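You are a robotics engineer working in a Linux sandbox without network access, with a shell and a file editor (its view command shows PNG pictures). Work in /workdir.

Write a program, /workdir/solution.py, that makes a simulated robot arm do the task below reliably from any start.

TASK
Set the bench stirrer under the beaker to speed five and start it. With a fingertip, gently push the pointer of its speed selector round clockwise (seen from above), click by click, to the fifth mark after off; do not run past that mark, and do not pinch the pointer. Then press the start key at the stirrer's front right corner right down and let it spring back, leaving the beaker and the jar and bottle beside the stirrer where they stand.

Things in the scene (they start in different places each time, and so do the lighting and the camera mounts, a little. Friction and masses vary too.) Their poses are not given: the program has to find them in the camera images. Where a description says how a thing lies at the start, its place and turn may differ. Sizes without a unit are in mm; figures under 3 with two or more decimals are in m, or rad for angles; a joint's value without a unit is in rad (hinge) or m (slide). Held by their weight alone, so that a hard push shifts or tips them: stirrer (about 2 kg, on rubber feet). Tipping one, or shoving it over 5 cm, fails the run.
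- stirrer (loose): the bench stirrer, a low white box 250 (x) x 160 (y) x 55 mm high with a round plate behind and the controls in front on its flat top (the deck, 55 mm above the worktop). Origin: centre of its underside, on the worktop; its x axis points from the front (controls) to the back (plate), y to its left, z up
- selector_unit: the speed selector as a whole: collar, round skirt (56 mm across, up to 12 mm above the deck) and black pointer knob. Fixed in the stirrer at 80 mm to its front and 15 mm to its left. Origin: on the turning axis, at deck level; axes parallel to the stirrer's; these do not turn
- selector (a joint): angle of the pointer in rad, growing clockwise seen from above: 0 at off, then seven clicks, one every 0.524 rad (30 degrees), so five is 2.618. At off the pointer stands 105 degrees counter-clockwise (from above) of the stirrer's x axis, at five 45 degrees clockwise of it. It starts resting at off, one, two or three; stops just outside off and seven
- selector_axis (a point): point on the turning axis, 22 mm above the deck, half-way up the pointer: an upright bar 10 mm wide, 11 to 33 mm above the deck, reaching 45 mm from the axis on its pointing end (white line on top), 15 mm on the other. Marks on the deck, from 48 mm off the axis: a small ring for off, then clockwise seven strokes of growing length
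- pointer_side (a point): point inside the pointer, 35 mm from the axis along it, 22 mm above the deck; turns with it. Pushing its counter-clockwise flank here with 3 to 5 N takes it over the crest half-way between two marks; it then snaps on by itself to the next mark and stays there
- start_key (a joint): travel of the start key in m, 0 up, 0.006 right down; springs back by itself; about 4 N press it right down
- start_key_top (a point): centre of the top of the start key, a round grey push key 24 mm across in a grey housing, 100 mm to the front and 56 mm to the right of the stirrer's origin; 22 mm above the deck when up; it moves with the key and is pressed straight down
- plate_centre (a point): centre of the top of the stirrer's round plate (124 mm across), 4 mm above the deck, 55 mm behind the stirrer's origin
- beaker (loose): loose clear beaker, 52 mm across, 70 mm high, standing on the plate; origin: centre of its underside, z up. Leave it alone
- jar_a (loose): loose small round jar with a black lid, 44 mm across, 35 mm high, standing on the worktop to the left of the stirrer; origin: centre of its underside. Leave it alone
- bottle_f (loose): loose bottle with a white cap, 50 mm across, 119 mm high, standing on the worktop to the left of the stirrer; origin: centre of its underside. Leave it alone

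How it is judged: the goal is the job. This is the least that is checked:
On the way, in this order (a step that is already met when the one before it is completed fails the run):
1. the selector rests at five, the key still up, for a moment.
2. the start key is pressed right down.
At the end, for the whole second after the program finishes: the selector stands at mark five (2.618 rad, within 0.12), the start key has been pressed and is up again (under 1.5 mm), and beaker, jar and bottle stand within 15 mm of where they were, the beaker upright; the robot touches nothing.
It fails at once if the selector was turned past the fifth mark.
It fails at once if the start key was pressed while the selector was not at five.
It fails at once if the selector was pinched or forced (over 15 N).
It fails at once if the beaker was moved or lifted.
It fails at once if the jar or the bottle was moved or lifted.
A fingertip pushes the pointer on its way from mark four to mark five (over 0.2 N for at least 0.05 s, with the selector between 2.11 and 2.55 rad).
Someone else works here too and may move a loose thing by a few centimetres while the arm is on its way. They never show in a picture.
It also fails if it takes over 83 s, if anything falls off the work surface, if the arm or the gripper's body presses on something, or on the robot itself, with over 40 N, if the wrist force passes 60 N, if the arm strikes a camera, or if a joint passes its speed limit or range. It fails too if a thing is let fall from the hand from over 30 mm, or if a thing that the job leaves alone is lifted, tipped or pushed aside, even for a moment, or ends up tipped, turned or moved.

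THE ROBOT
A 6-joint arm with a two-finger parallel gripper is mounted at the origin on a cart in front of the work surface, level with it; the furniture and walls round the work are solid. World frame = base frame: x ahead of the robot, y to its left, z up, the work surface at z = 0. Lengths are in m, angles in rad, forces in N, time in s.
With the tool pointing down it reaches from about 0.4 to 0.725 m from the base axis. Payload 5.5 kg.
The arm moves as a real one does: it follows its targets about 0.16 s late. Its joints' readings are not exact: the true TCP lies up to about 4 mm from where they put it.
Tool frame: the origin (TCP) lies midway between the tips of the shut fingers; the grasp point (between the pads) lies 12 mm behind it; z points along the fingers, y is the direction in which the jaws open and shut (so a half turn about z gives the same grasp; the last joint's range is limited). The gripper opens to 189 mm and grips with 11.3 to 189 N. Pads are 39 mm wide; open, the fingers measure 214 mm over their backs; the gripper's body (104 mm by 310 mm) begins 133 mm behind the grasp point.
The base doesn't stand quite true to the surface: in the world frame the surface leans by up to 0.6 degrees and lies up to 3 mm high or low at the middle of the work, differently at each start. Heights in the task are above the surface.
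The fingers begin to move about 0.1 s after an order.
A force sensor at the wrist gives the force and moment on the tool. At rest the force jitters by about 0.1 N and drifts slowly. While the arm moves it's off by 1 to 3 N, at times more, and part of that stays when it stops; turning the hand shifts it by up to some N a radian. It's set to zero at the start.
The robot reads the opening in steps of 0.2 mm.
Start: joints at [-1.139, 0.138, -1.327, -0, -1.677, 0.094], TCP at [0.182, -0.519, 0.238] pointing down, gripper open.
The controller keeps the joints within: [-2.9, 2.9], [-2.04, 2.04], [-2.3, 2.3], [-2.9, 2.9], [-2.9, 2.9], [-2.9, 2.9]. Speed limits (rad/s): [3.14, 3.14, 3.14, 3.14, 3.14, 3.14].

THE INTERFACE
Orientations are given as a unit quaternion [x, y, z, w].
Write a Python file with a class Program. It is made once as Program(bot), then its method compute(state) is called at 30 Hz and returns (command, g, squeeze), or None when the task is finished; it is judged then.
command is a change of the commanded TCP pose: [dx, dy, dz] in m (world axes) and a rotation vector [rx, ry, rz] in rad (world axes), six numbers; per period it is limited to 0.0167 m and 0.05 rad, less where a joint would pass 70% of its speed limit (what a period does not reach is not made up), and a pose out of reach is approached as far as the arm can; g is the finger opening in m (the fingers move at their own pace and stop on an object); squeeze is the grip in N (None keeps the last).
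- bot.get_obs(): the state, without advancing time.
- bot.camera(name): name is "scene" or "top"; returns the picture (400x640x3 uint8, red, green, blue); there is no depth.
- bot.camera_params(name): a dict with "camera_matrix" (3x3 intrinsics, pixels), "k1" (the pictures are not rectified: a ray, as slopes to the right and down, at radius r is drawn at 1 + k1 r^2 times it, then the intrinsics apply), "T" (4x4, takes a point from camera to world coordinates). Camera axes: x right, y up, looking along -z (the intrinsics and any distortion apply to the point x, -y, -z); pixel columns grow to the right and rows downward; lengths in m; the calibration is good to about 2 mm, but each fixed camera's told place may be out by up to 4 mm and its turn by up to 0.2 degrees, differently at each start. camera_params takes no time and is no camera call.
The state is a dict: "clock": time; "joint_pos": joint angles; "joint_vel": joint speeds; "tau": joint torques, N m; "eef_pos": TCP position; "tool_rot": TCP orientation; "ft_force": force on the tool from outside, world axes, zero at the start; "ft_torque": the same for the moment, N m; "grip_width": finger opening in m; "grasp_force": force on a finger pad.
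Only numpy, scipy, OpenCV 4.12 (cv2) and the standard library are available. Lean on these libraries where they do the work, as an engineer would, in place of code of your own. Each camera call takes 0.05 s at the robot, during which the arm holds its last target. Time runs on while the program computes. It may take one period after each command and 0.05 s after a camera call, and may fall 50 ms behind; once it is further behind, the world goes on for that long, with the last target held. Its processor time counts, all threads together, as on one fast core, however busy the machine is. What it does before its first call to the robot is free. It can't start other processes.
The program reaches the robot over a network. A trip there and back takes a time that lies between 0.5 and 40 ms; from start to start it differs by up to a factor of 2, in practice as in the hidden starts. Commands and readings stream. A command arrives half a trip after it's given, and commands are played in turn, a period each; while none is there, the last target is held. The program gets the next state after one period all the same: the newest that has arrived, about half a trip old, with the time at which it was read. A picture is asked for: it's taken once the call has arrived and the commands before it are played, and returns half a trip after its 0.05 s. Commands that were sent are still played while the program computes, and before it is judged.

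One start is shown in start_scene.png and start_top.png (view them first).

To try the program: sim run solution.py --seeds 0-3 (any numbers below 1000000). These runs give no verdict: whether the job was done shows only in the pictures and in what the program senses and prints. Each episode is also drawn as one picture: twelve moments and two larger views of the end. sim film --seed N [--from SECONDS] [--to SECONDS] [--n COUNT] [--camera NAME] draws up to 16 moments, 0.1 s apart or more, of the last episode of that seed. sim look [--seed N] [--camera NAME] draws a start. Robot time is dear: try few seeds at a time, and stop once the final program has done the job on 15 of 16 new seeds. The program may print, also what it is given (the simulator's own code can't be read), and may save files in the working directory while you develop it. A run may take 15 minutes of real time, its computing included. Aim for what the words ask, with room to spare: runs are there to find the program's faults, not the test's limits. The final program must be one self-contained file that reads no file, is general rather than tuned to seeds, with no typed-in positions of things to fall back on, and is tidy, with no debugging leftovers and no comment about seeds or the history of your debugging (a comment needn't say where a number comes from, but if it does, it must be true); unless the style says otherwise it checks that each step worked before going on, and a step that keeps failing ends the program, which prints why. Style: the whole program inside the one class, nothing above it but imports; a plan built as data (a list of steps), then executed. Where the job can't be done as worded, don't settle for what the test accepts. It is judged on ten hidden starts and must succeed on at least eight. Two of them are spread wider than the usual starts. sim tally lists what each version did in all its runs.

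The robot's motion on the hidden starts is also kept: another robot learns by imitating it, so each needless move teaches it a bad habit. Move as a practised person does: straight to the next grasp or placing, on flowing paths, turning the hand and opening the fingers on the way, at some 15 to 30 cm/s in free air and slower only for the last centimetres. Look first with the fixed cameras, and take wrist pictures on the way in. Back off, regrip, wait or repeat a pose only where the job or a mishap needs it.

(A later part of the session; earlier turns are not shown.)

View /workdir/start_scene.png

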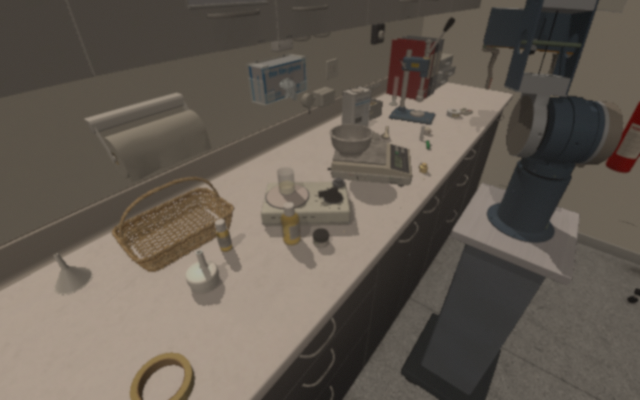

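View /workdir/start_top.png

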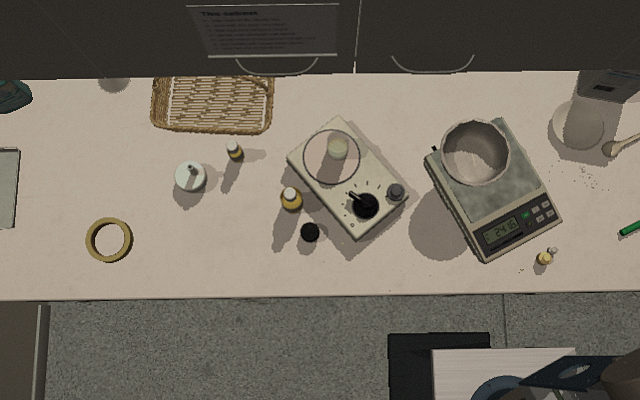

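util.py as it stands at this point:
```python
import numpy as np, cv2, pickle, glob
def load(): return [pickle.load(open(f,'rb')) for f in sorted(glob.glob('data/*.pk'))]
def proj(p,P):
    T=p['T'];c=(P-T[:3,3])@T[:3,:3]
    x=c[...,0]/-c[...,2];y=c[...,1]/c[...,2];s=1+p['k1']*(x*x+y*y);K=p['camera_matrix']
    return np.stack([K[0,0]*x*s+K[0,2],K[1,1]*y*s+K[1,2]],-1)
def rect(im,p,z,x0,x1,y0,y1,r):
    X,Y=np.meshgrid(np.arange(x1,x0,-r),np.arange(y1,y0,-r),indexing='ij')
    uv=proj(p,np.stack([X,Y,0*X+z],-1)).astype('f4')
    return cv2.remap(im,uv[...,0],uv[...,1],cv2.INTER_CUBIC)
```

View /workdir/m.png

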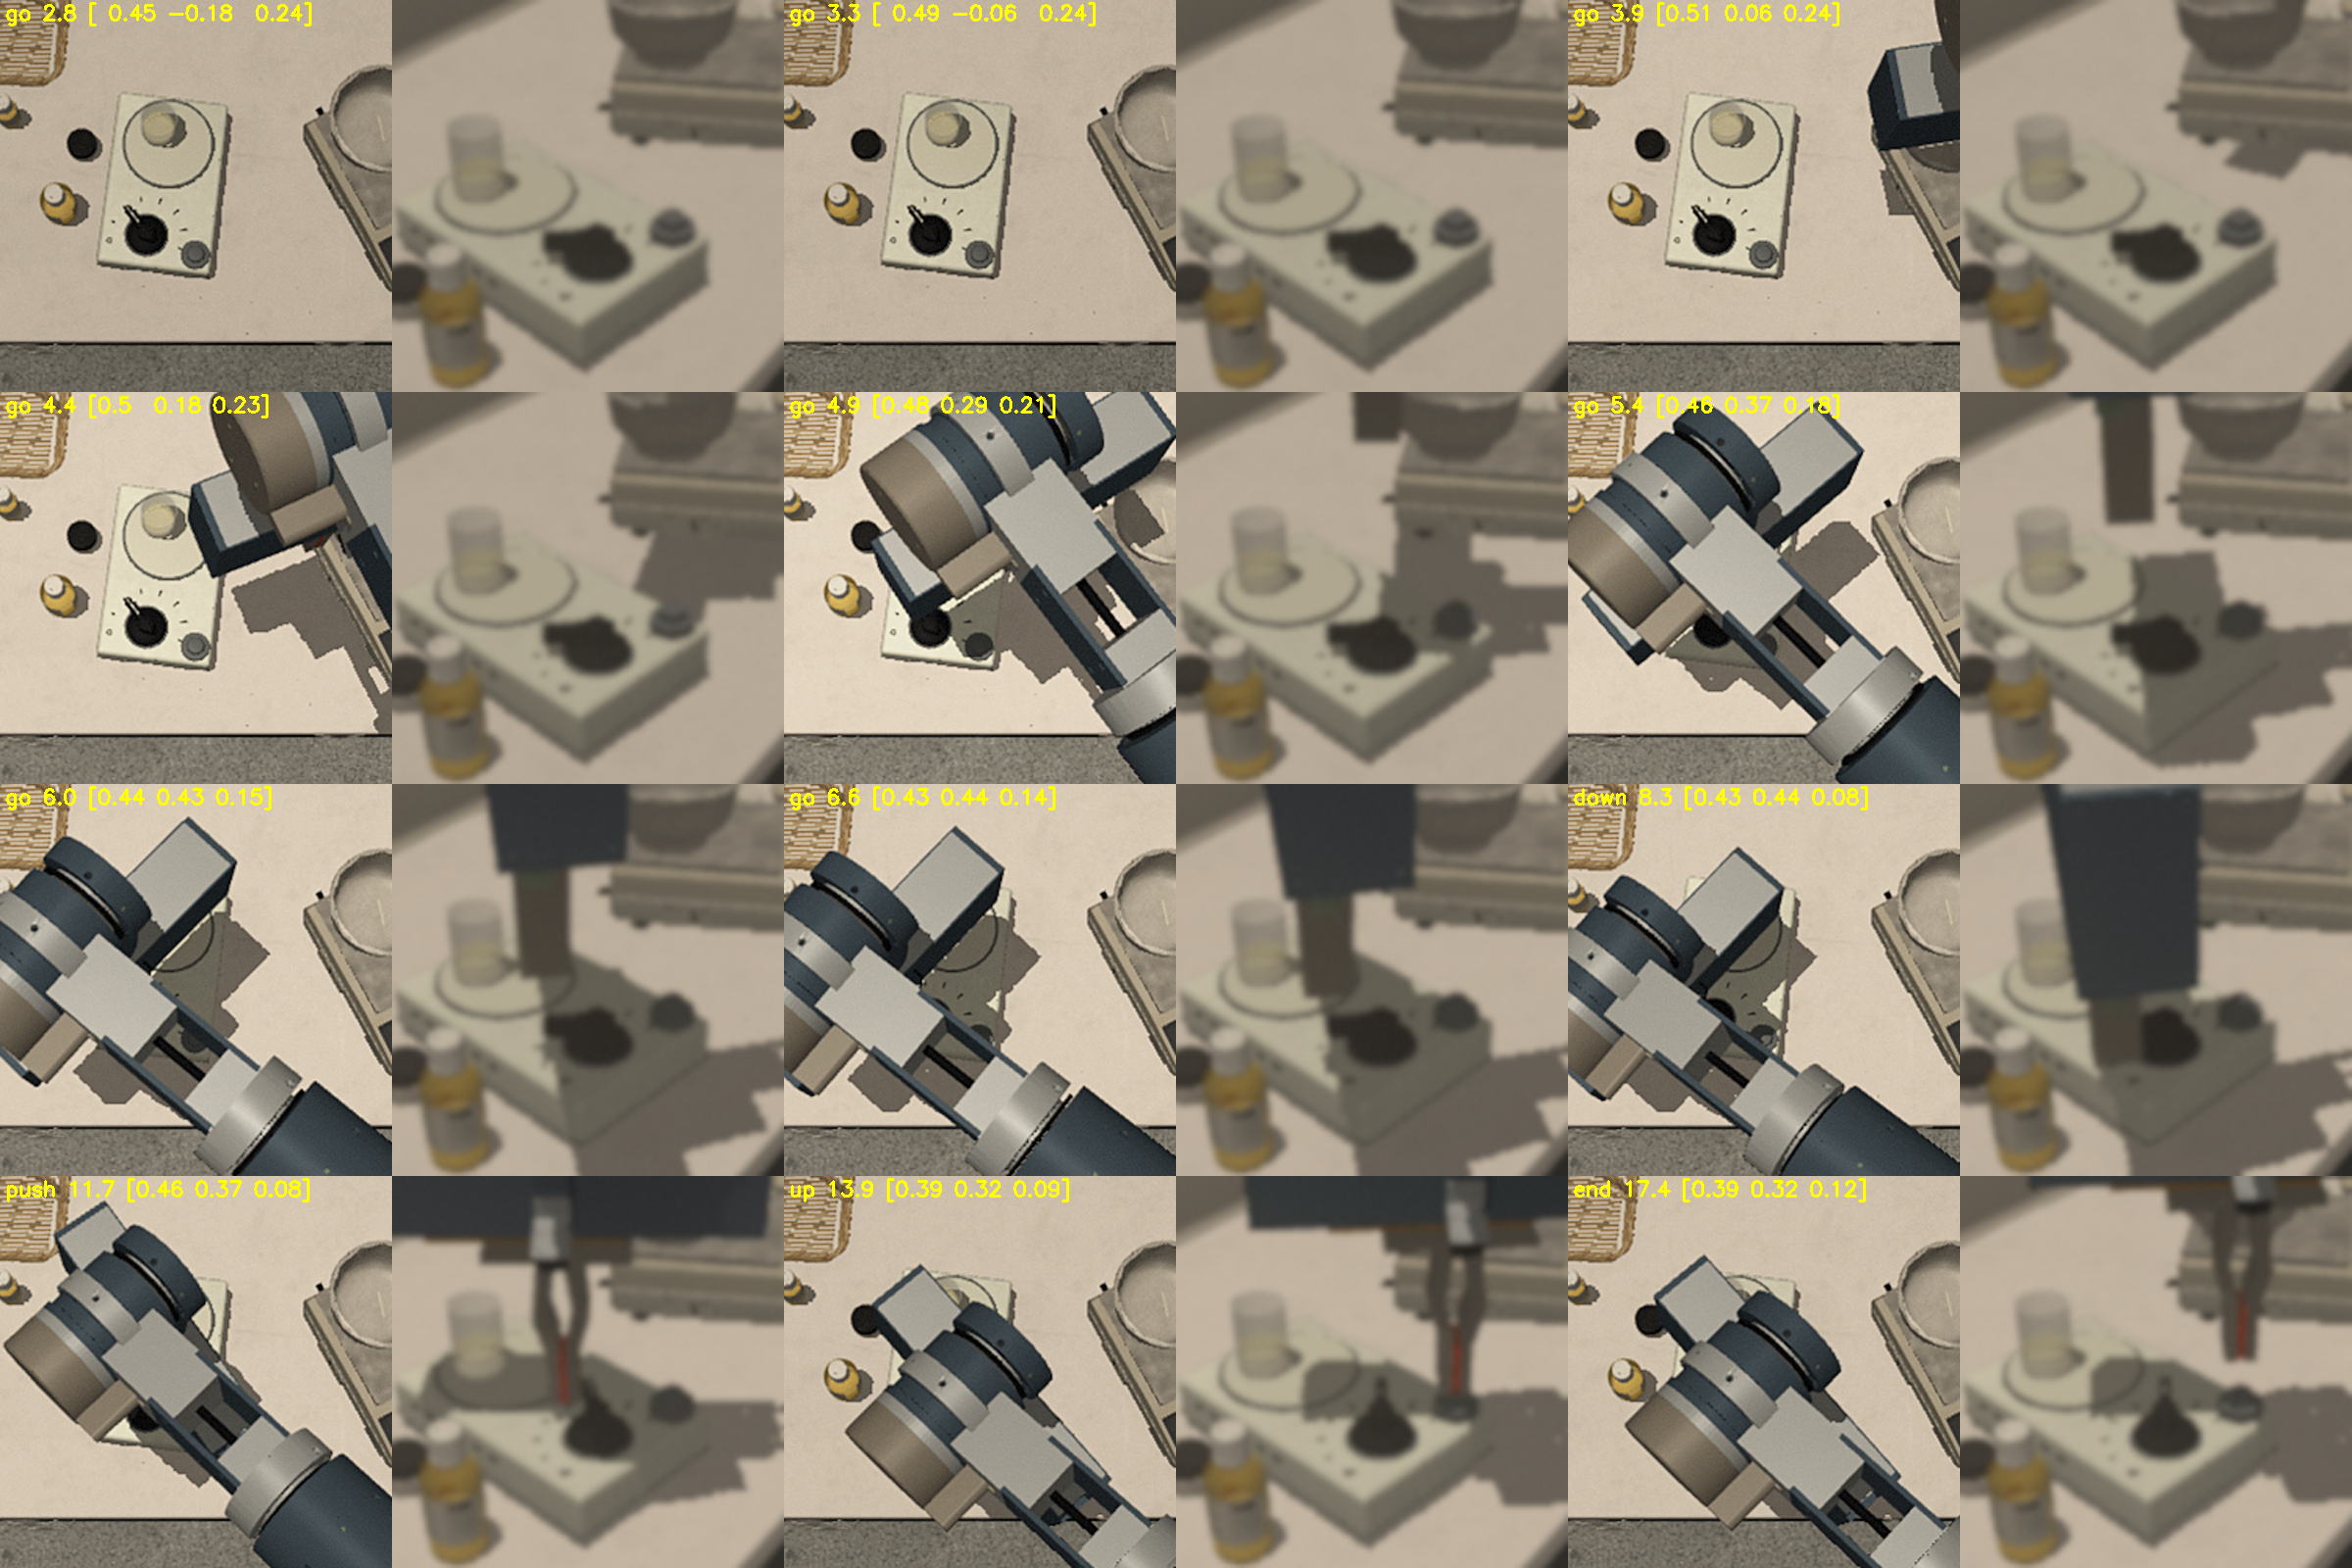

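```bash
cd /workdir; cat > kin.py <<'E'
from util import *
from scipy.optimize import least_squares
d=pickle.load(open(sorted(glob.glob('logs/*.pk'))[0],'rb'))
L=d['L'];Q=np.array([l[2]['joint_pos'] for l in L]);P=np.array([l[2]['eef_pos'] for l in L]);C=np.array([l[1] for l in L]);t=np.array([l[2]['clock'] for l in L])
def B(Q):
    a=Q[:,1];b=a-Q[:,2];c=b-Q[:,4]
    return a,b,c
def fk(x,Q):
    a,b,c=B(Q)
    return np.c_[x[0]+x[2]*np.sin(a)+x[3]*np.sin(b)+x[4]*np.cos(b)+x[5]*np.sin(c),x[1]+x[2]*np.cos(a)+x[3]*np.cos(b)-x[4]*np.sin(b)+x[5]*np.cos(c)]
f=least_squares(lambda x:(fk(x,Q)-np.c_[np.hypot(P[:,0],P[:,1]),P[:,2]]).ravel(),[0,.2,.4,.4,0,.3]);print(f.x,abs(f.fun).max())
print(np.ptp(np.arctan2(P[:,1],P[:,0])-Q[:,0]))
x=f.x
for i in range(150,len(L)):
    if i%3 or (L[i][0]=='key' and i%9): continue
    g=least_squares(lambda q:fk(x,np.array([[0,q[0],q[1],0,q[0]-q[1]-np.pi,0]]))[0]-[np.hypot(*C[i,:2]),C[i,2]],Q[i,1:3]).x
    qc=np.r_[np.arctan2(C[i,1],C[i,0]),g,g[0]-g[1]-np.pi]
    print(L[i][0],'%.2f'%t[i],(qc*1e3).round(1),((qc-Q[i,[0,1,2,4]])*1e3).round(1),(L[i][2]['joint_vel'][[0,1,2,4]]*1e3).round(0),L[i][2]['tau'][:3].round(0))
E
python3 kin.py; for s in $(seq 100 139); do sim look --seed $s --camera top; done | tail -1
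```

```text
[ 2.76836750e-03  2.92241652e-01  3.70821057e-01  4.99244410e-01
 -3.23634378e-04  4.74163129e-01] 0.00010883724346825996
0.02223593281962874
go 6.30 [  801.6   307.1 -1327.6 -1506.9] [-78.9   4.8  -4.6   3.9] [ 40.  29. -25.  33.] [ 10. -41.  21.]
go 6.40 [  801.6   307.1 -1327.6 -1506.9] [-82.    2.5  -2.3   1.3] [ 20.  15. -17.  15.] [ 10. -43.  22.]
go 6.50 [  801.6   307.1 -1327.6 -1506.9] [-83.2   1.7  -0.9   0.3] [  4.   3. -10.   6.] [ 10. -42.  22.]
down 6.73 [  801.6   307.1 -1328.4 -1506.1] [-83.7   1.5  -0.5   0.7] [ 0. -0. -1.  1.] [ 11. -42.  22.]
down 6.83 [  801.6   307.5 -1332.2 -1501.9] [-83.7   1.9  -3.9   4.7] [-1.  1. -6.  6.] [ 11. -41.  21.]
down 6.93 [  801.6   308.3 -1339.  -1494.3] [-83.7   2.5  -9.1  10.6] [  1.   4. -30.  31.] [ 11. -41.  21.]
down 7.03 [  801.6   309.5 -1348.3 -1483.8] [-83.7   3.3 -14.2  16.5] [  1.   6. -55.  61.] [ 11. -40.  20.]
down 7.13 [  801.6   311.2 -1359.3 -1471.1] [-83.8   4.1 -18.4  21.6] [  0.  11. -81.  90.] [ 11. -41.  20.]
down 7.23 [  801.6   313.3 -1371.4 -1456.8] [-83.8   5.  -21.4  25.5] [  -1.   13. -103.  118.] [ 11. -41.  20.]
down 7.33 [  801.6   315.9 -1383.8 -1441.9] [-83.8   5.8 -22.8  27.8] [   1.   20. -116.  134.] [ 11. -41.  20.]
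down 7.43 [  801.6   318.7 -1395.7 -1427.2] [-83.8   6.5 -22.9  28.6] [   1.   24. -120.  145.] [ 11. -41.  20.]
down 7.53 [  801.6   321.6 -1406.5 -1413.5] [-83.8   6.9 -21.5  27.7] [  -0.   28. -120.  147.] [ 11. -41.  21.]
down 7.63 [  801.6   324.3 -1415.7 -1401.6] [-83.8   6.8 -19.   25.2] [   0.   28. -109.  140.] [ 11. -42.  21.]
down 7.73 [  801.6   326.6 -1422.7 -1392.3] [-83.8   6.3 -15.5  21.2] [   0.   28. -100.  124.] [ 11. -42.  21.]
down 7.83 [  801.6   328.2 -1427.5 -1385.9] [-83.8   5.3 -11.3  16. ] [ -1.  24. -79. 104.] [ 11. -43.  21.]
down 7.93 [  801.6   329.  -1429.6 -1383. ] [-83.8   3.9  -6.6  10. ] [ -0.  19. -60.  78.] [ 11. -43.  21.]
down 8.03 [  801.6   329.  -1429.8 -1382.8] [-83.8   2.5  -2.3   4.1] [  1.  13. -33.  45.] [ 11. -43.  22.]
down 8.13 [  801.6   329.  -1429.8 -1382.8] [-83.8   1.8  -0.1   1.2] [ -0.   2. -11.  15.] [ 11. -43.  21.]
down 8.23 [  801.6   329.  -1429.8 -1382.8] [-83.8   1.6   0.5   0.3] [ 2. -1. -3.  3.] [ 11. -42.  21.]
push 8.47 [  797.5   333.3 -1424.4 -1383.8] [-87.9   5.8   6.1  -1.2] [0. 2. 1. 0.] [  9. -41.  22.]
push 8.57 [  793.2   337.2 -1419.6 -1384.8] [-92.1   8.3  11.   -2.1] [ 1. 27. -2.  1.] [ -8. -41.  39.]
push 8.67 [  788.9   340.7 -1415.2 -1385.7] [-95.4   8.6  15.4  -3. ] [-28.  35.   1.   1.] [-12. -42.  59.]
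push 8.77 [  784.4   343.8 -1411.3 -1386.5] [-96.4   8.   18.7  -3.8] [-40.  37.  24.   1.] [-12. -44.  70.]
push 8.87 [  779.8   346.5 -1408.  -1387.1] [-96.7   7.3  18.4  -4.5] [-43.  30.  39.  -2.] [-11. -43.  68.]
push 8.97 [  775.2   348.7 -1405.1 -1387.7] [-96.9   6.5  17.4  -5.1] [-47.  27.  37.   0.] [-11. -43.  68.]
push 9.07 [  770.5   350.5 -1402.9 -1388.2] [-96.9   5.6  16.4  -5.5] [-47.  24.  31.  -0.] [-11. -43.  68.]
push 9.17 [  765.8   351.9 -1401.2 -1388.5] [-97.    4.7  15.3  -5.9] [-44.  21.  24.   0.] [-11. -43.  68.]
push 9.27 [  761.    352.8 -1400.  -1388.8] [-97.    3.8  14.1  -6.1] [-48.  15.  19.  -2.] [-11. -43.  68.]
push 9.37 [  756.2   353.3 -1399.4 -1388.9] [-97.2   2.9  13.   -6.3] [-47.  12.  15.   0.] [-13. -44.  68.]
push 9.47 [  751.4   353.3 -1399.4 -1388.9] [-97.3   1.9  11.8  -6.3] [-49.   5.  10.   3.] [-13. -44.  67.]
push 9.57 [  746.6   352.8 -1400.  -1388.8] [-97.3   1.   10.5  -6.2] [-48.   3.   5.  -0.] [-12. -44.  67.]
push 9.67 [  741.8   351.9 -1401.1 -1388.5] [-97.2   0.    9.2  -5.9] [-49.   1.   1.   2.] [-12. -45.  66.]
push 9.77 [  737.1   350.6 -1402.8 -1388.2] [-97.1  -1.3   7.5  -5.4] [-49.   0.  -1. -11.] [-11. -52.  62.]
push 9.87 [  732.4   348.8 -1405.1 -1387.7] [-97.1  -3.1   5.2  -4.5] [-46.  -1.   1.  -1.] [-11. -62.  56.]
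push 9.97 [  727.8   346.6 -1407.9 -1387.2] [-97.   -5.3   2.4  -3.9] [-46.  -1.   2.   2.] [-11. -76.  47.]
push 10.07 [  723.2   343.9 -1411.2 -1386.5] [-97.   -8.   -0.9  -3.2] [-46.   1.  -2.  -0.] [-11. -94.  36.]
push 10.17 [  718.7   340.8 -1415.1 -1385.7] [-97.  -10.1  -4.8  -2.4] [-44. -19.   1.   0.] [-11. -95.  22.]
push 10.27 [  714.4   337.3 -1419.4 -1384.8] [-97.  -11.1  -7.8  -1.6] [-41. -26. -33.   2.] [-13. -95.  20.]
push 10.37 [  710.1   333.4 -1424.3 -1383.8] [-96.9 -12.1  -9.2  -0.7] [-44. -32. -37.   5.] [-11. -94.  19.]
push 10.47 [  706.    329.2 -1429.6 -1382.8] [-96.8 -12.9 -10.4   0.4] [-42. -37. -46.  -4.] [-11. -93.  19.]
push 10.57 [  702.1   324.5 -1435.4 -1381.7] [-96.7 -13.6 -11.4   1.5] [-39. -42. -51.   2.] [-11. -93.  19.]
push 10.67 [  698.3   319.5 -1441.6 -1380.5] [-96.6 -14.5 -12.2   2.8] [-38. -43. -56.   0.] [-11. -93.  20.]
push 10.77 [  694.6   314.1 -1448.3 -1379.2] [-96.6 -15.2 -12.9   3. ] [-38. -48. -63.  10.] [-11. -93.  20.]
push 10.87 [  691.2   308.5 -1455.2 -1377.9] [-96.5 -16.  -13.8   3.2] [-32. -51. -66.  11.] [-11. -92.  20.]
push 10.97 [  687.9   302.5 -1462.6 -1376.5] [-96.4 -16.7 -14.6   3.4] [-32. -53. -68.  12.] [-11. -92.  20.]
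push 11.07 [  684.8   296.2 -1470.3 -1375.1] [-96.5 -17.3 -15.5   2.8] [-29. -59. -69.  17.] [-12. -91.  19.]
push 11.17 [  682.    289.7 -1478.2 -1373.7] [-96.3 -17.9 -16.3   2.8] [-30. -61. -73.  15.] [-11. -91.  19.]
push 11.27 [  679.4   282.9 -1486.5 -1372.2] [-96.  -18.5 -16.9   2.9] [-27. -65. -79.  12.] [-10. -91.  19.]
push 11.37 [  678.6   280.6 -1489.3 -1371.8] [-94.3 -14.4 -11.8   2.3] [-25. -66. -82.   9.] [-10. -90.  20.]
push 11.47 [  678.6   280.6 -1489.3 -1371.8] [-92.4  -8.8  -5.    1.6] [-12. -39. -47.   4.] [-10. -87.  21.]
push 11.57 [  678.6   280.6 -1489.3 -1371.8] [-91.2  -5.7  -2.    1.3] [-14. -28. -18.   2.] [-11. -89.  21.]
push 11.67 [  678.6   280.6 -1489.3 -1371.8] [-89.8  -3.3  -1.1   1.1] [-14. -20.  -4.   1.] [-11. -88.  21.]
up 11.90 [  678.7   280.4 -1487.4 -1373.8] [-87.4  -0.8   1.2  -1. ] [-5. -5.  1. -1.] [-11. -88.  21.]
up 12.00 [  679.4   279.4 -1478.3 -1383.9] [-86.4  -1.3  10.3 -11.1] [-2. -5.  2.  1.] [-11. -89.  27.]
up 12.10 [  680.4   278.2 -1463.5 -1399.9] [-85.3  -1.9  25.1 -26.7] [ -2.  -8.   2. -36.] [-10. -89.  60.]
up 12.20 [  681.5   277.3 -1446.9 -1417.5] [-84.2  -2.1  36.4 -32.9] [  -1.  -10.  124. -149.] [ -5. -92.  73.]
up 12.30 [  682.4   276.8 -1432.8 -1432. ] [-83.3  -1.3  34.3 -31.4] [   0.  -12.  180. -166.] [  1. -89.  70.]
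up 12.40 [  682.8   276.7 -1425.4 -1439.5] [-82.9  -0.3  24.  -22.3] [   1.   -9.  162. -154.] [  8. -87.  68.]
up 12.50 [  683.1   271.1 -1431.6 -1438.9] [-82.7  -5.3   3.9  -8.5] [   6.   -1.  110. -103.] [ 12. -87.  66.]
up 12.60 [  684.2   243.4 -1464.6 -1433.6] [-82.6 -31.7 -34.9   3.3] [ 14. -41.  -6. -33.] [ 11. -93.  62.]
up 12.70 [  686.2   197.9 -1517.6 -1426.1] [-82.5 -66.  -83.9  11.7] [  27. -204. -173.   -2.] [ 12. -95.  11.]
up 12.80 [  688.7   143.6 -1578.8 -1419.2] [ -83.4  -91.6 -113.1   18.1] [  40. -369. -428.   40.] [ 12. -98.  16.]
up 12.90 [  691.3    91.2 -1635.8 -1414.6] [ -85.5 -100.9 -120.6   16.7] [  53. -485. -547.   65.] [ 11. -91.  16.]
up 13.00 [  693.5    51.  -1678.2 -1412.4] [ -89.1  -90.5 -106.8   13. ] [  59. -513. -560.   50.] [ 11. -82.  17.]
up 13.10 [  694.6    30.8 -1699.  -1411.8] [-93.7 -62.2 -75.1   9.7] [  52. -440. -471.   29.] [ 10. -72.  20.]
up 13.20 [  694.7    29.9 -1702.  -1409.8] [-98.1 -26.3 -39.2   9.6] [  37. -283. -295.   14.] [ 10. -63.  22.]
up 13.30 [  694.7    32.  -1709.4 -1400.2] [-100.6   -5.5  -24.9   16.4] [  12. -101. -151.   42.] [ 10. -63.  21.]
up 13.40 [  694.7    35.3 -1720.2 -1386.1] [-101.5    2.9  -23.5   24.3] [   5.  -13. -107.   82.] [ 10. -66.  20.]
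up 13.50 [  694.7    38.7 -1730.  -1372.9] [-101.8    6.4  -22.3   26.9] [   1.    1. -113.  123.] [ 11. -47.  20.]
up 13.60 [  694.7    40.6 -1735.2 -1365.7] [-101.9    8.2  -16.5   21.1] [   2.   11. -103.  131.] [ 11. -20.  20.]
up 13.70 [  694.7    40.8 -1735.6 -1365.2] [-102.     5.8   -7.7   10.1] [  2.  32. -74.  93.] [ 11. -24.  22.]
up 13.80 [  694.7    40.8 -1735.6 -1365.2] [-102.     3.2   -2.7    4. ] [  0.  18. -30.  36.] [ 11. -25.  22.]
key 14.12 [  694.7    41.6 -1737.8 -1362.2] [-102.1    1.4   -2.6    3.7] [-2.  4. -5.  9.] [ 11. -24.  21.]
key 14.43 [  694.7    43.1 -1741.7 -1356.7] [-102.1    1.3   -3.     4.4] [  0.   6. -13.  18.] [ 11. -24.  21.]
key 14.72 [  694.7    44.7 -1745.6 -1351.2] [-102.1    1.4   -3.     4.5] [  2.   4. -12.  18.] [ 11. -24.  21.]
key 15.03 [  694.7    46.4 -1749.5 -1345.7] [-102.1    1.4   -2.9    4.5] [ -1.   5. -12.  17.] [ 11. -24.  21.]
key 15.32 [  694.7    48.  -1753.3 -1340.2] [-102.1    1.5   -3.     4.6] [ -2.   6. -15.  18.] [ 11. -23.  20.]
key 15.62 [  694.7    49.7 -1757.1 -1334.7] [-102.1    1.5   -3.     4.5] [ -3.   6. -12.  20.] [ 11. -23.  19.]
key 15.93 [  694.7    50.5 -1758.8 -1332.3] [-102.1    1.3   -2.     3.2] [ 0. -0. -3.  4.] [ 11. -16.  14.]
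end 16.23 [  694.7    50.2 -1758.  -1333.4] [-102.1    0.9   -1.     1.8] [-2. -1.  0. -0.] [ 11. -15.  14.]
end 16.32 [  694.7    48.4 -1754.1 -1339.1] [-102.1   -0.9    2.9   -3.9] [-0. -2.  1. -1.] [ 11. -18.  16.]
end 16.43 [  694.7    45.3 -1747.1 -1349.1] [-102.1   -3.9    9.9  -13.9] [0. 1. 1. 1.] [ 11. -31.  29.]
end 16.52 [  694.7    41.5 -1737.6 -1362.4] [-102.1   -7.7   19.3  -26.6] [ -2.   2.   1. -11.] [ 11. -54.  55.]
end 16.62 [  694.7    37.4 -1726.4 -1377.8] [-102.1  -11.6   27.9  -33.5] [   0.  -15.   49. -142.] [ 11. -73.  68.]
end 16.73 [  694.7    33.5 -1714.5 -1393.6] [-102.1  -12.    30.4  -33.3] [  -2.  -49.  126. -177.] [ 11. -73.  70.]
end 16.82 [  694.7    30.2 -1703.1 -1408.3] [-102.1  -10.1   28.1  -31.2] [  -0.  -54.  144. -163.] [ 11. -71.  69.]
end 16.93 [  694.7    27.6 -1693.4 -1420.6] [-102.1   -7.5   23.7  -27.4] [  -0.  -47.  133. -157.] [ 11. -70.  68.]
end 17.02 [  694.7    25.9 -1686.5 -1429.2] [-102.1   -5.    18.1  -21.2] [   0.  -37.  115. -137.] [ 11. -69.  68.]
end 17.12 [  694.7    25.2 -1683.1 -1433.3] [-102.1   -2.8   11.3  -13.3] [   1.  -25.   86. -103.] [ 11. -69.  67.]
end 17.23 [  694.7    25.1 -1682.9 -1433.6] [-102.1   -1.     4.6   -5.2] [  1. -13.  53. -63.] [ 11. -69.  67.]
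end 17.32 [  694.7    25.1 -1682.9 -1433.6] [-102.1   -0.2    1.2   -1.2] [  1.  -4.  19. -23.] [ 11. -69.  67.]
picture: /workdir/pics/look_52.png
```

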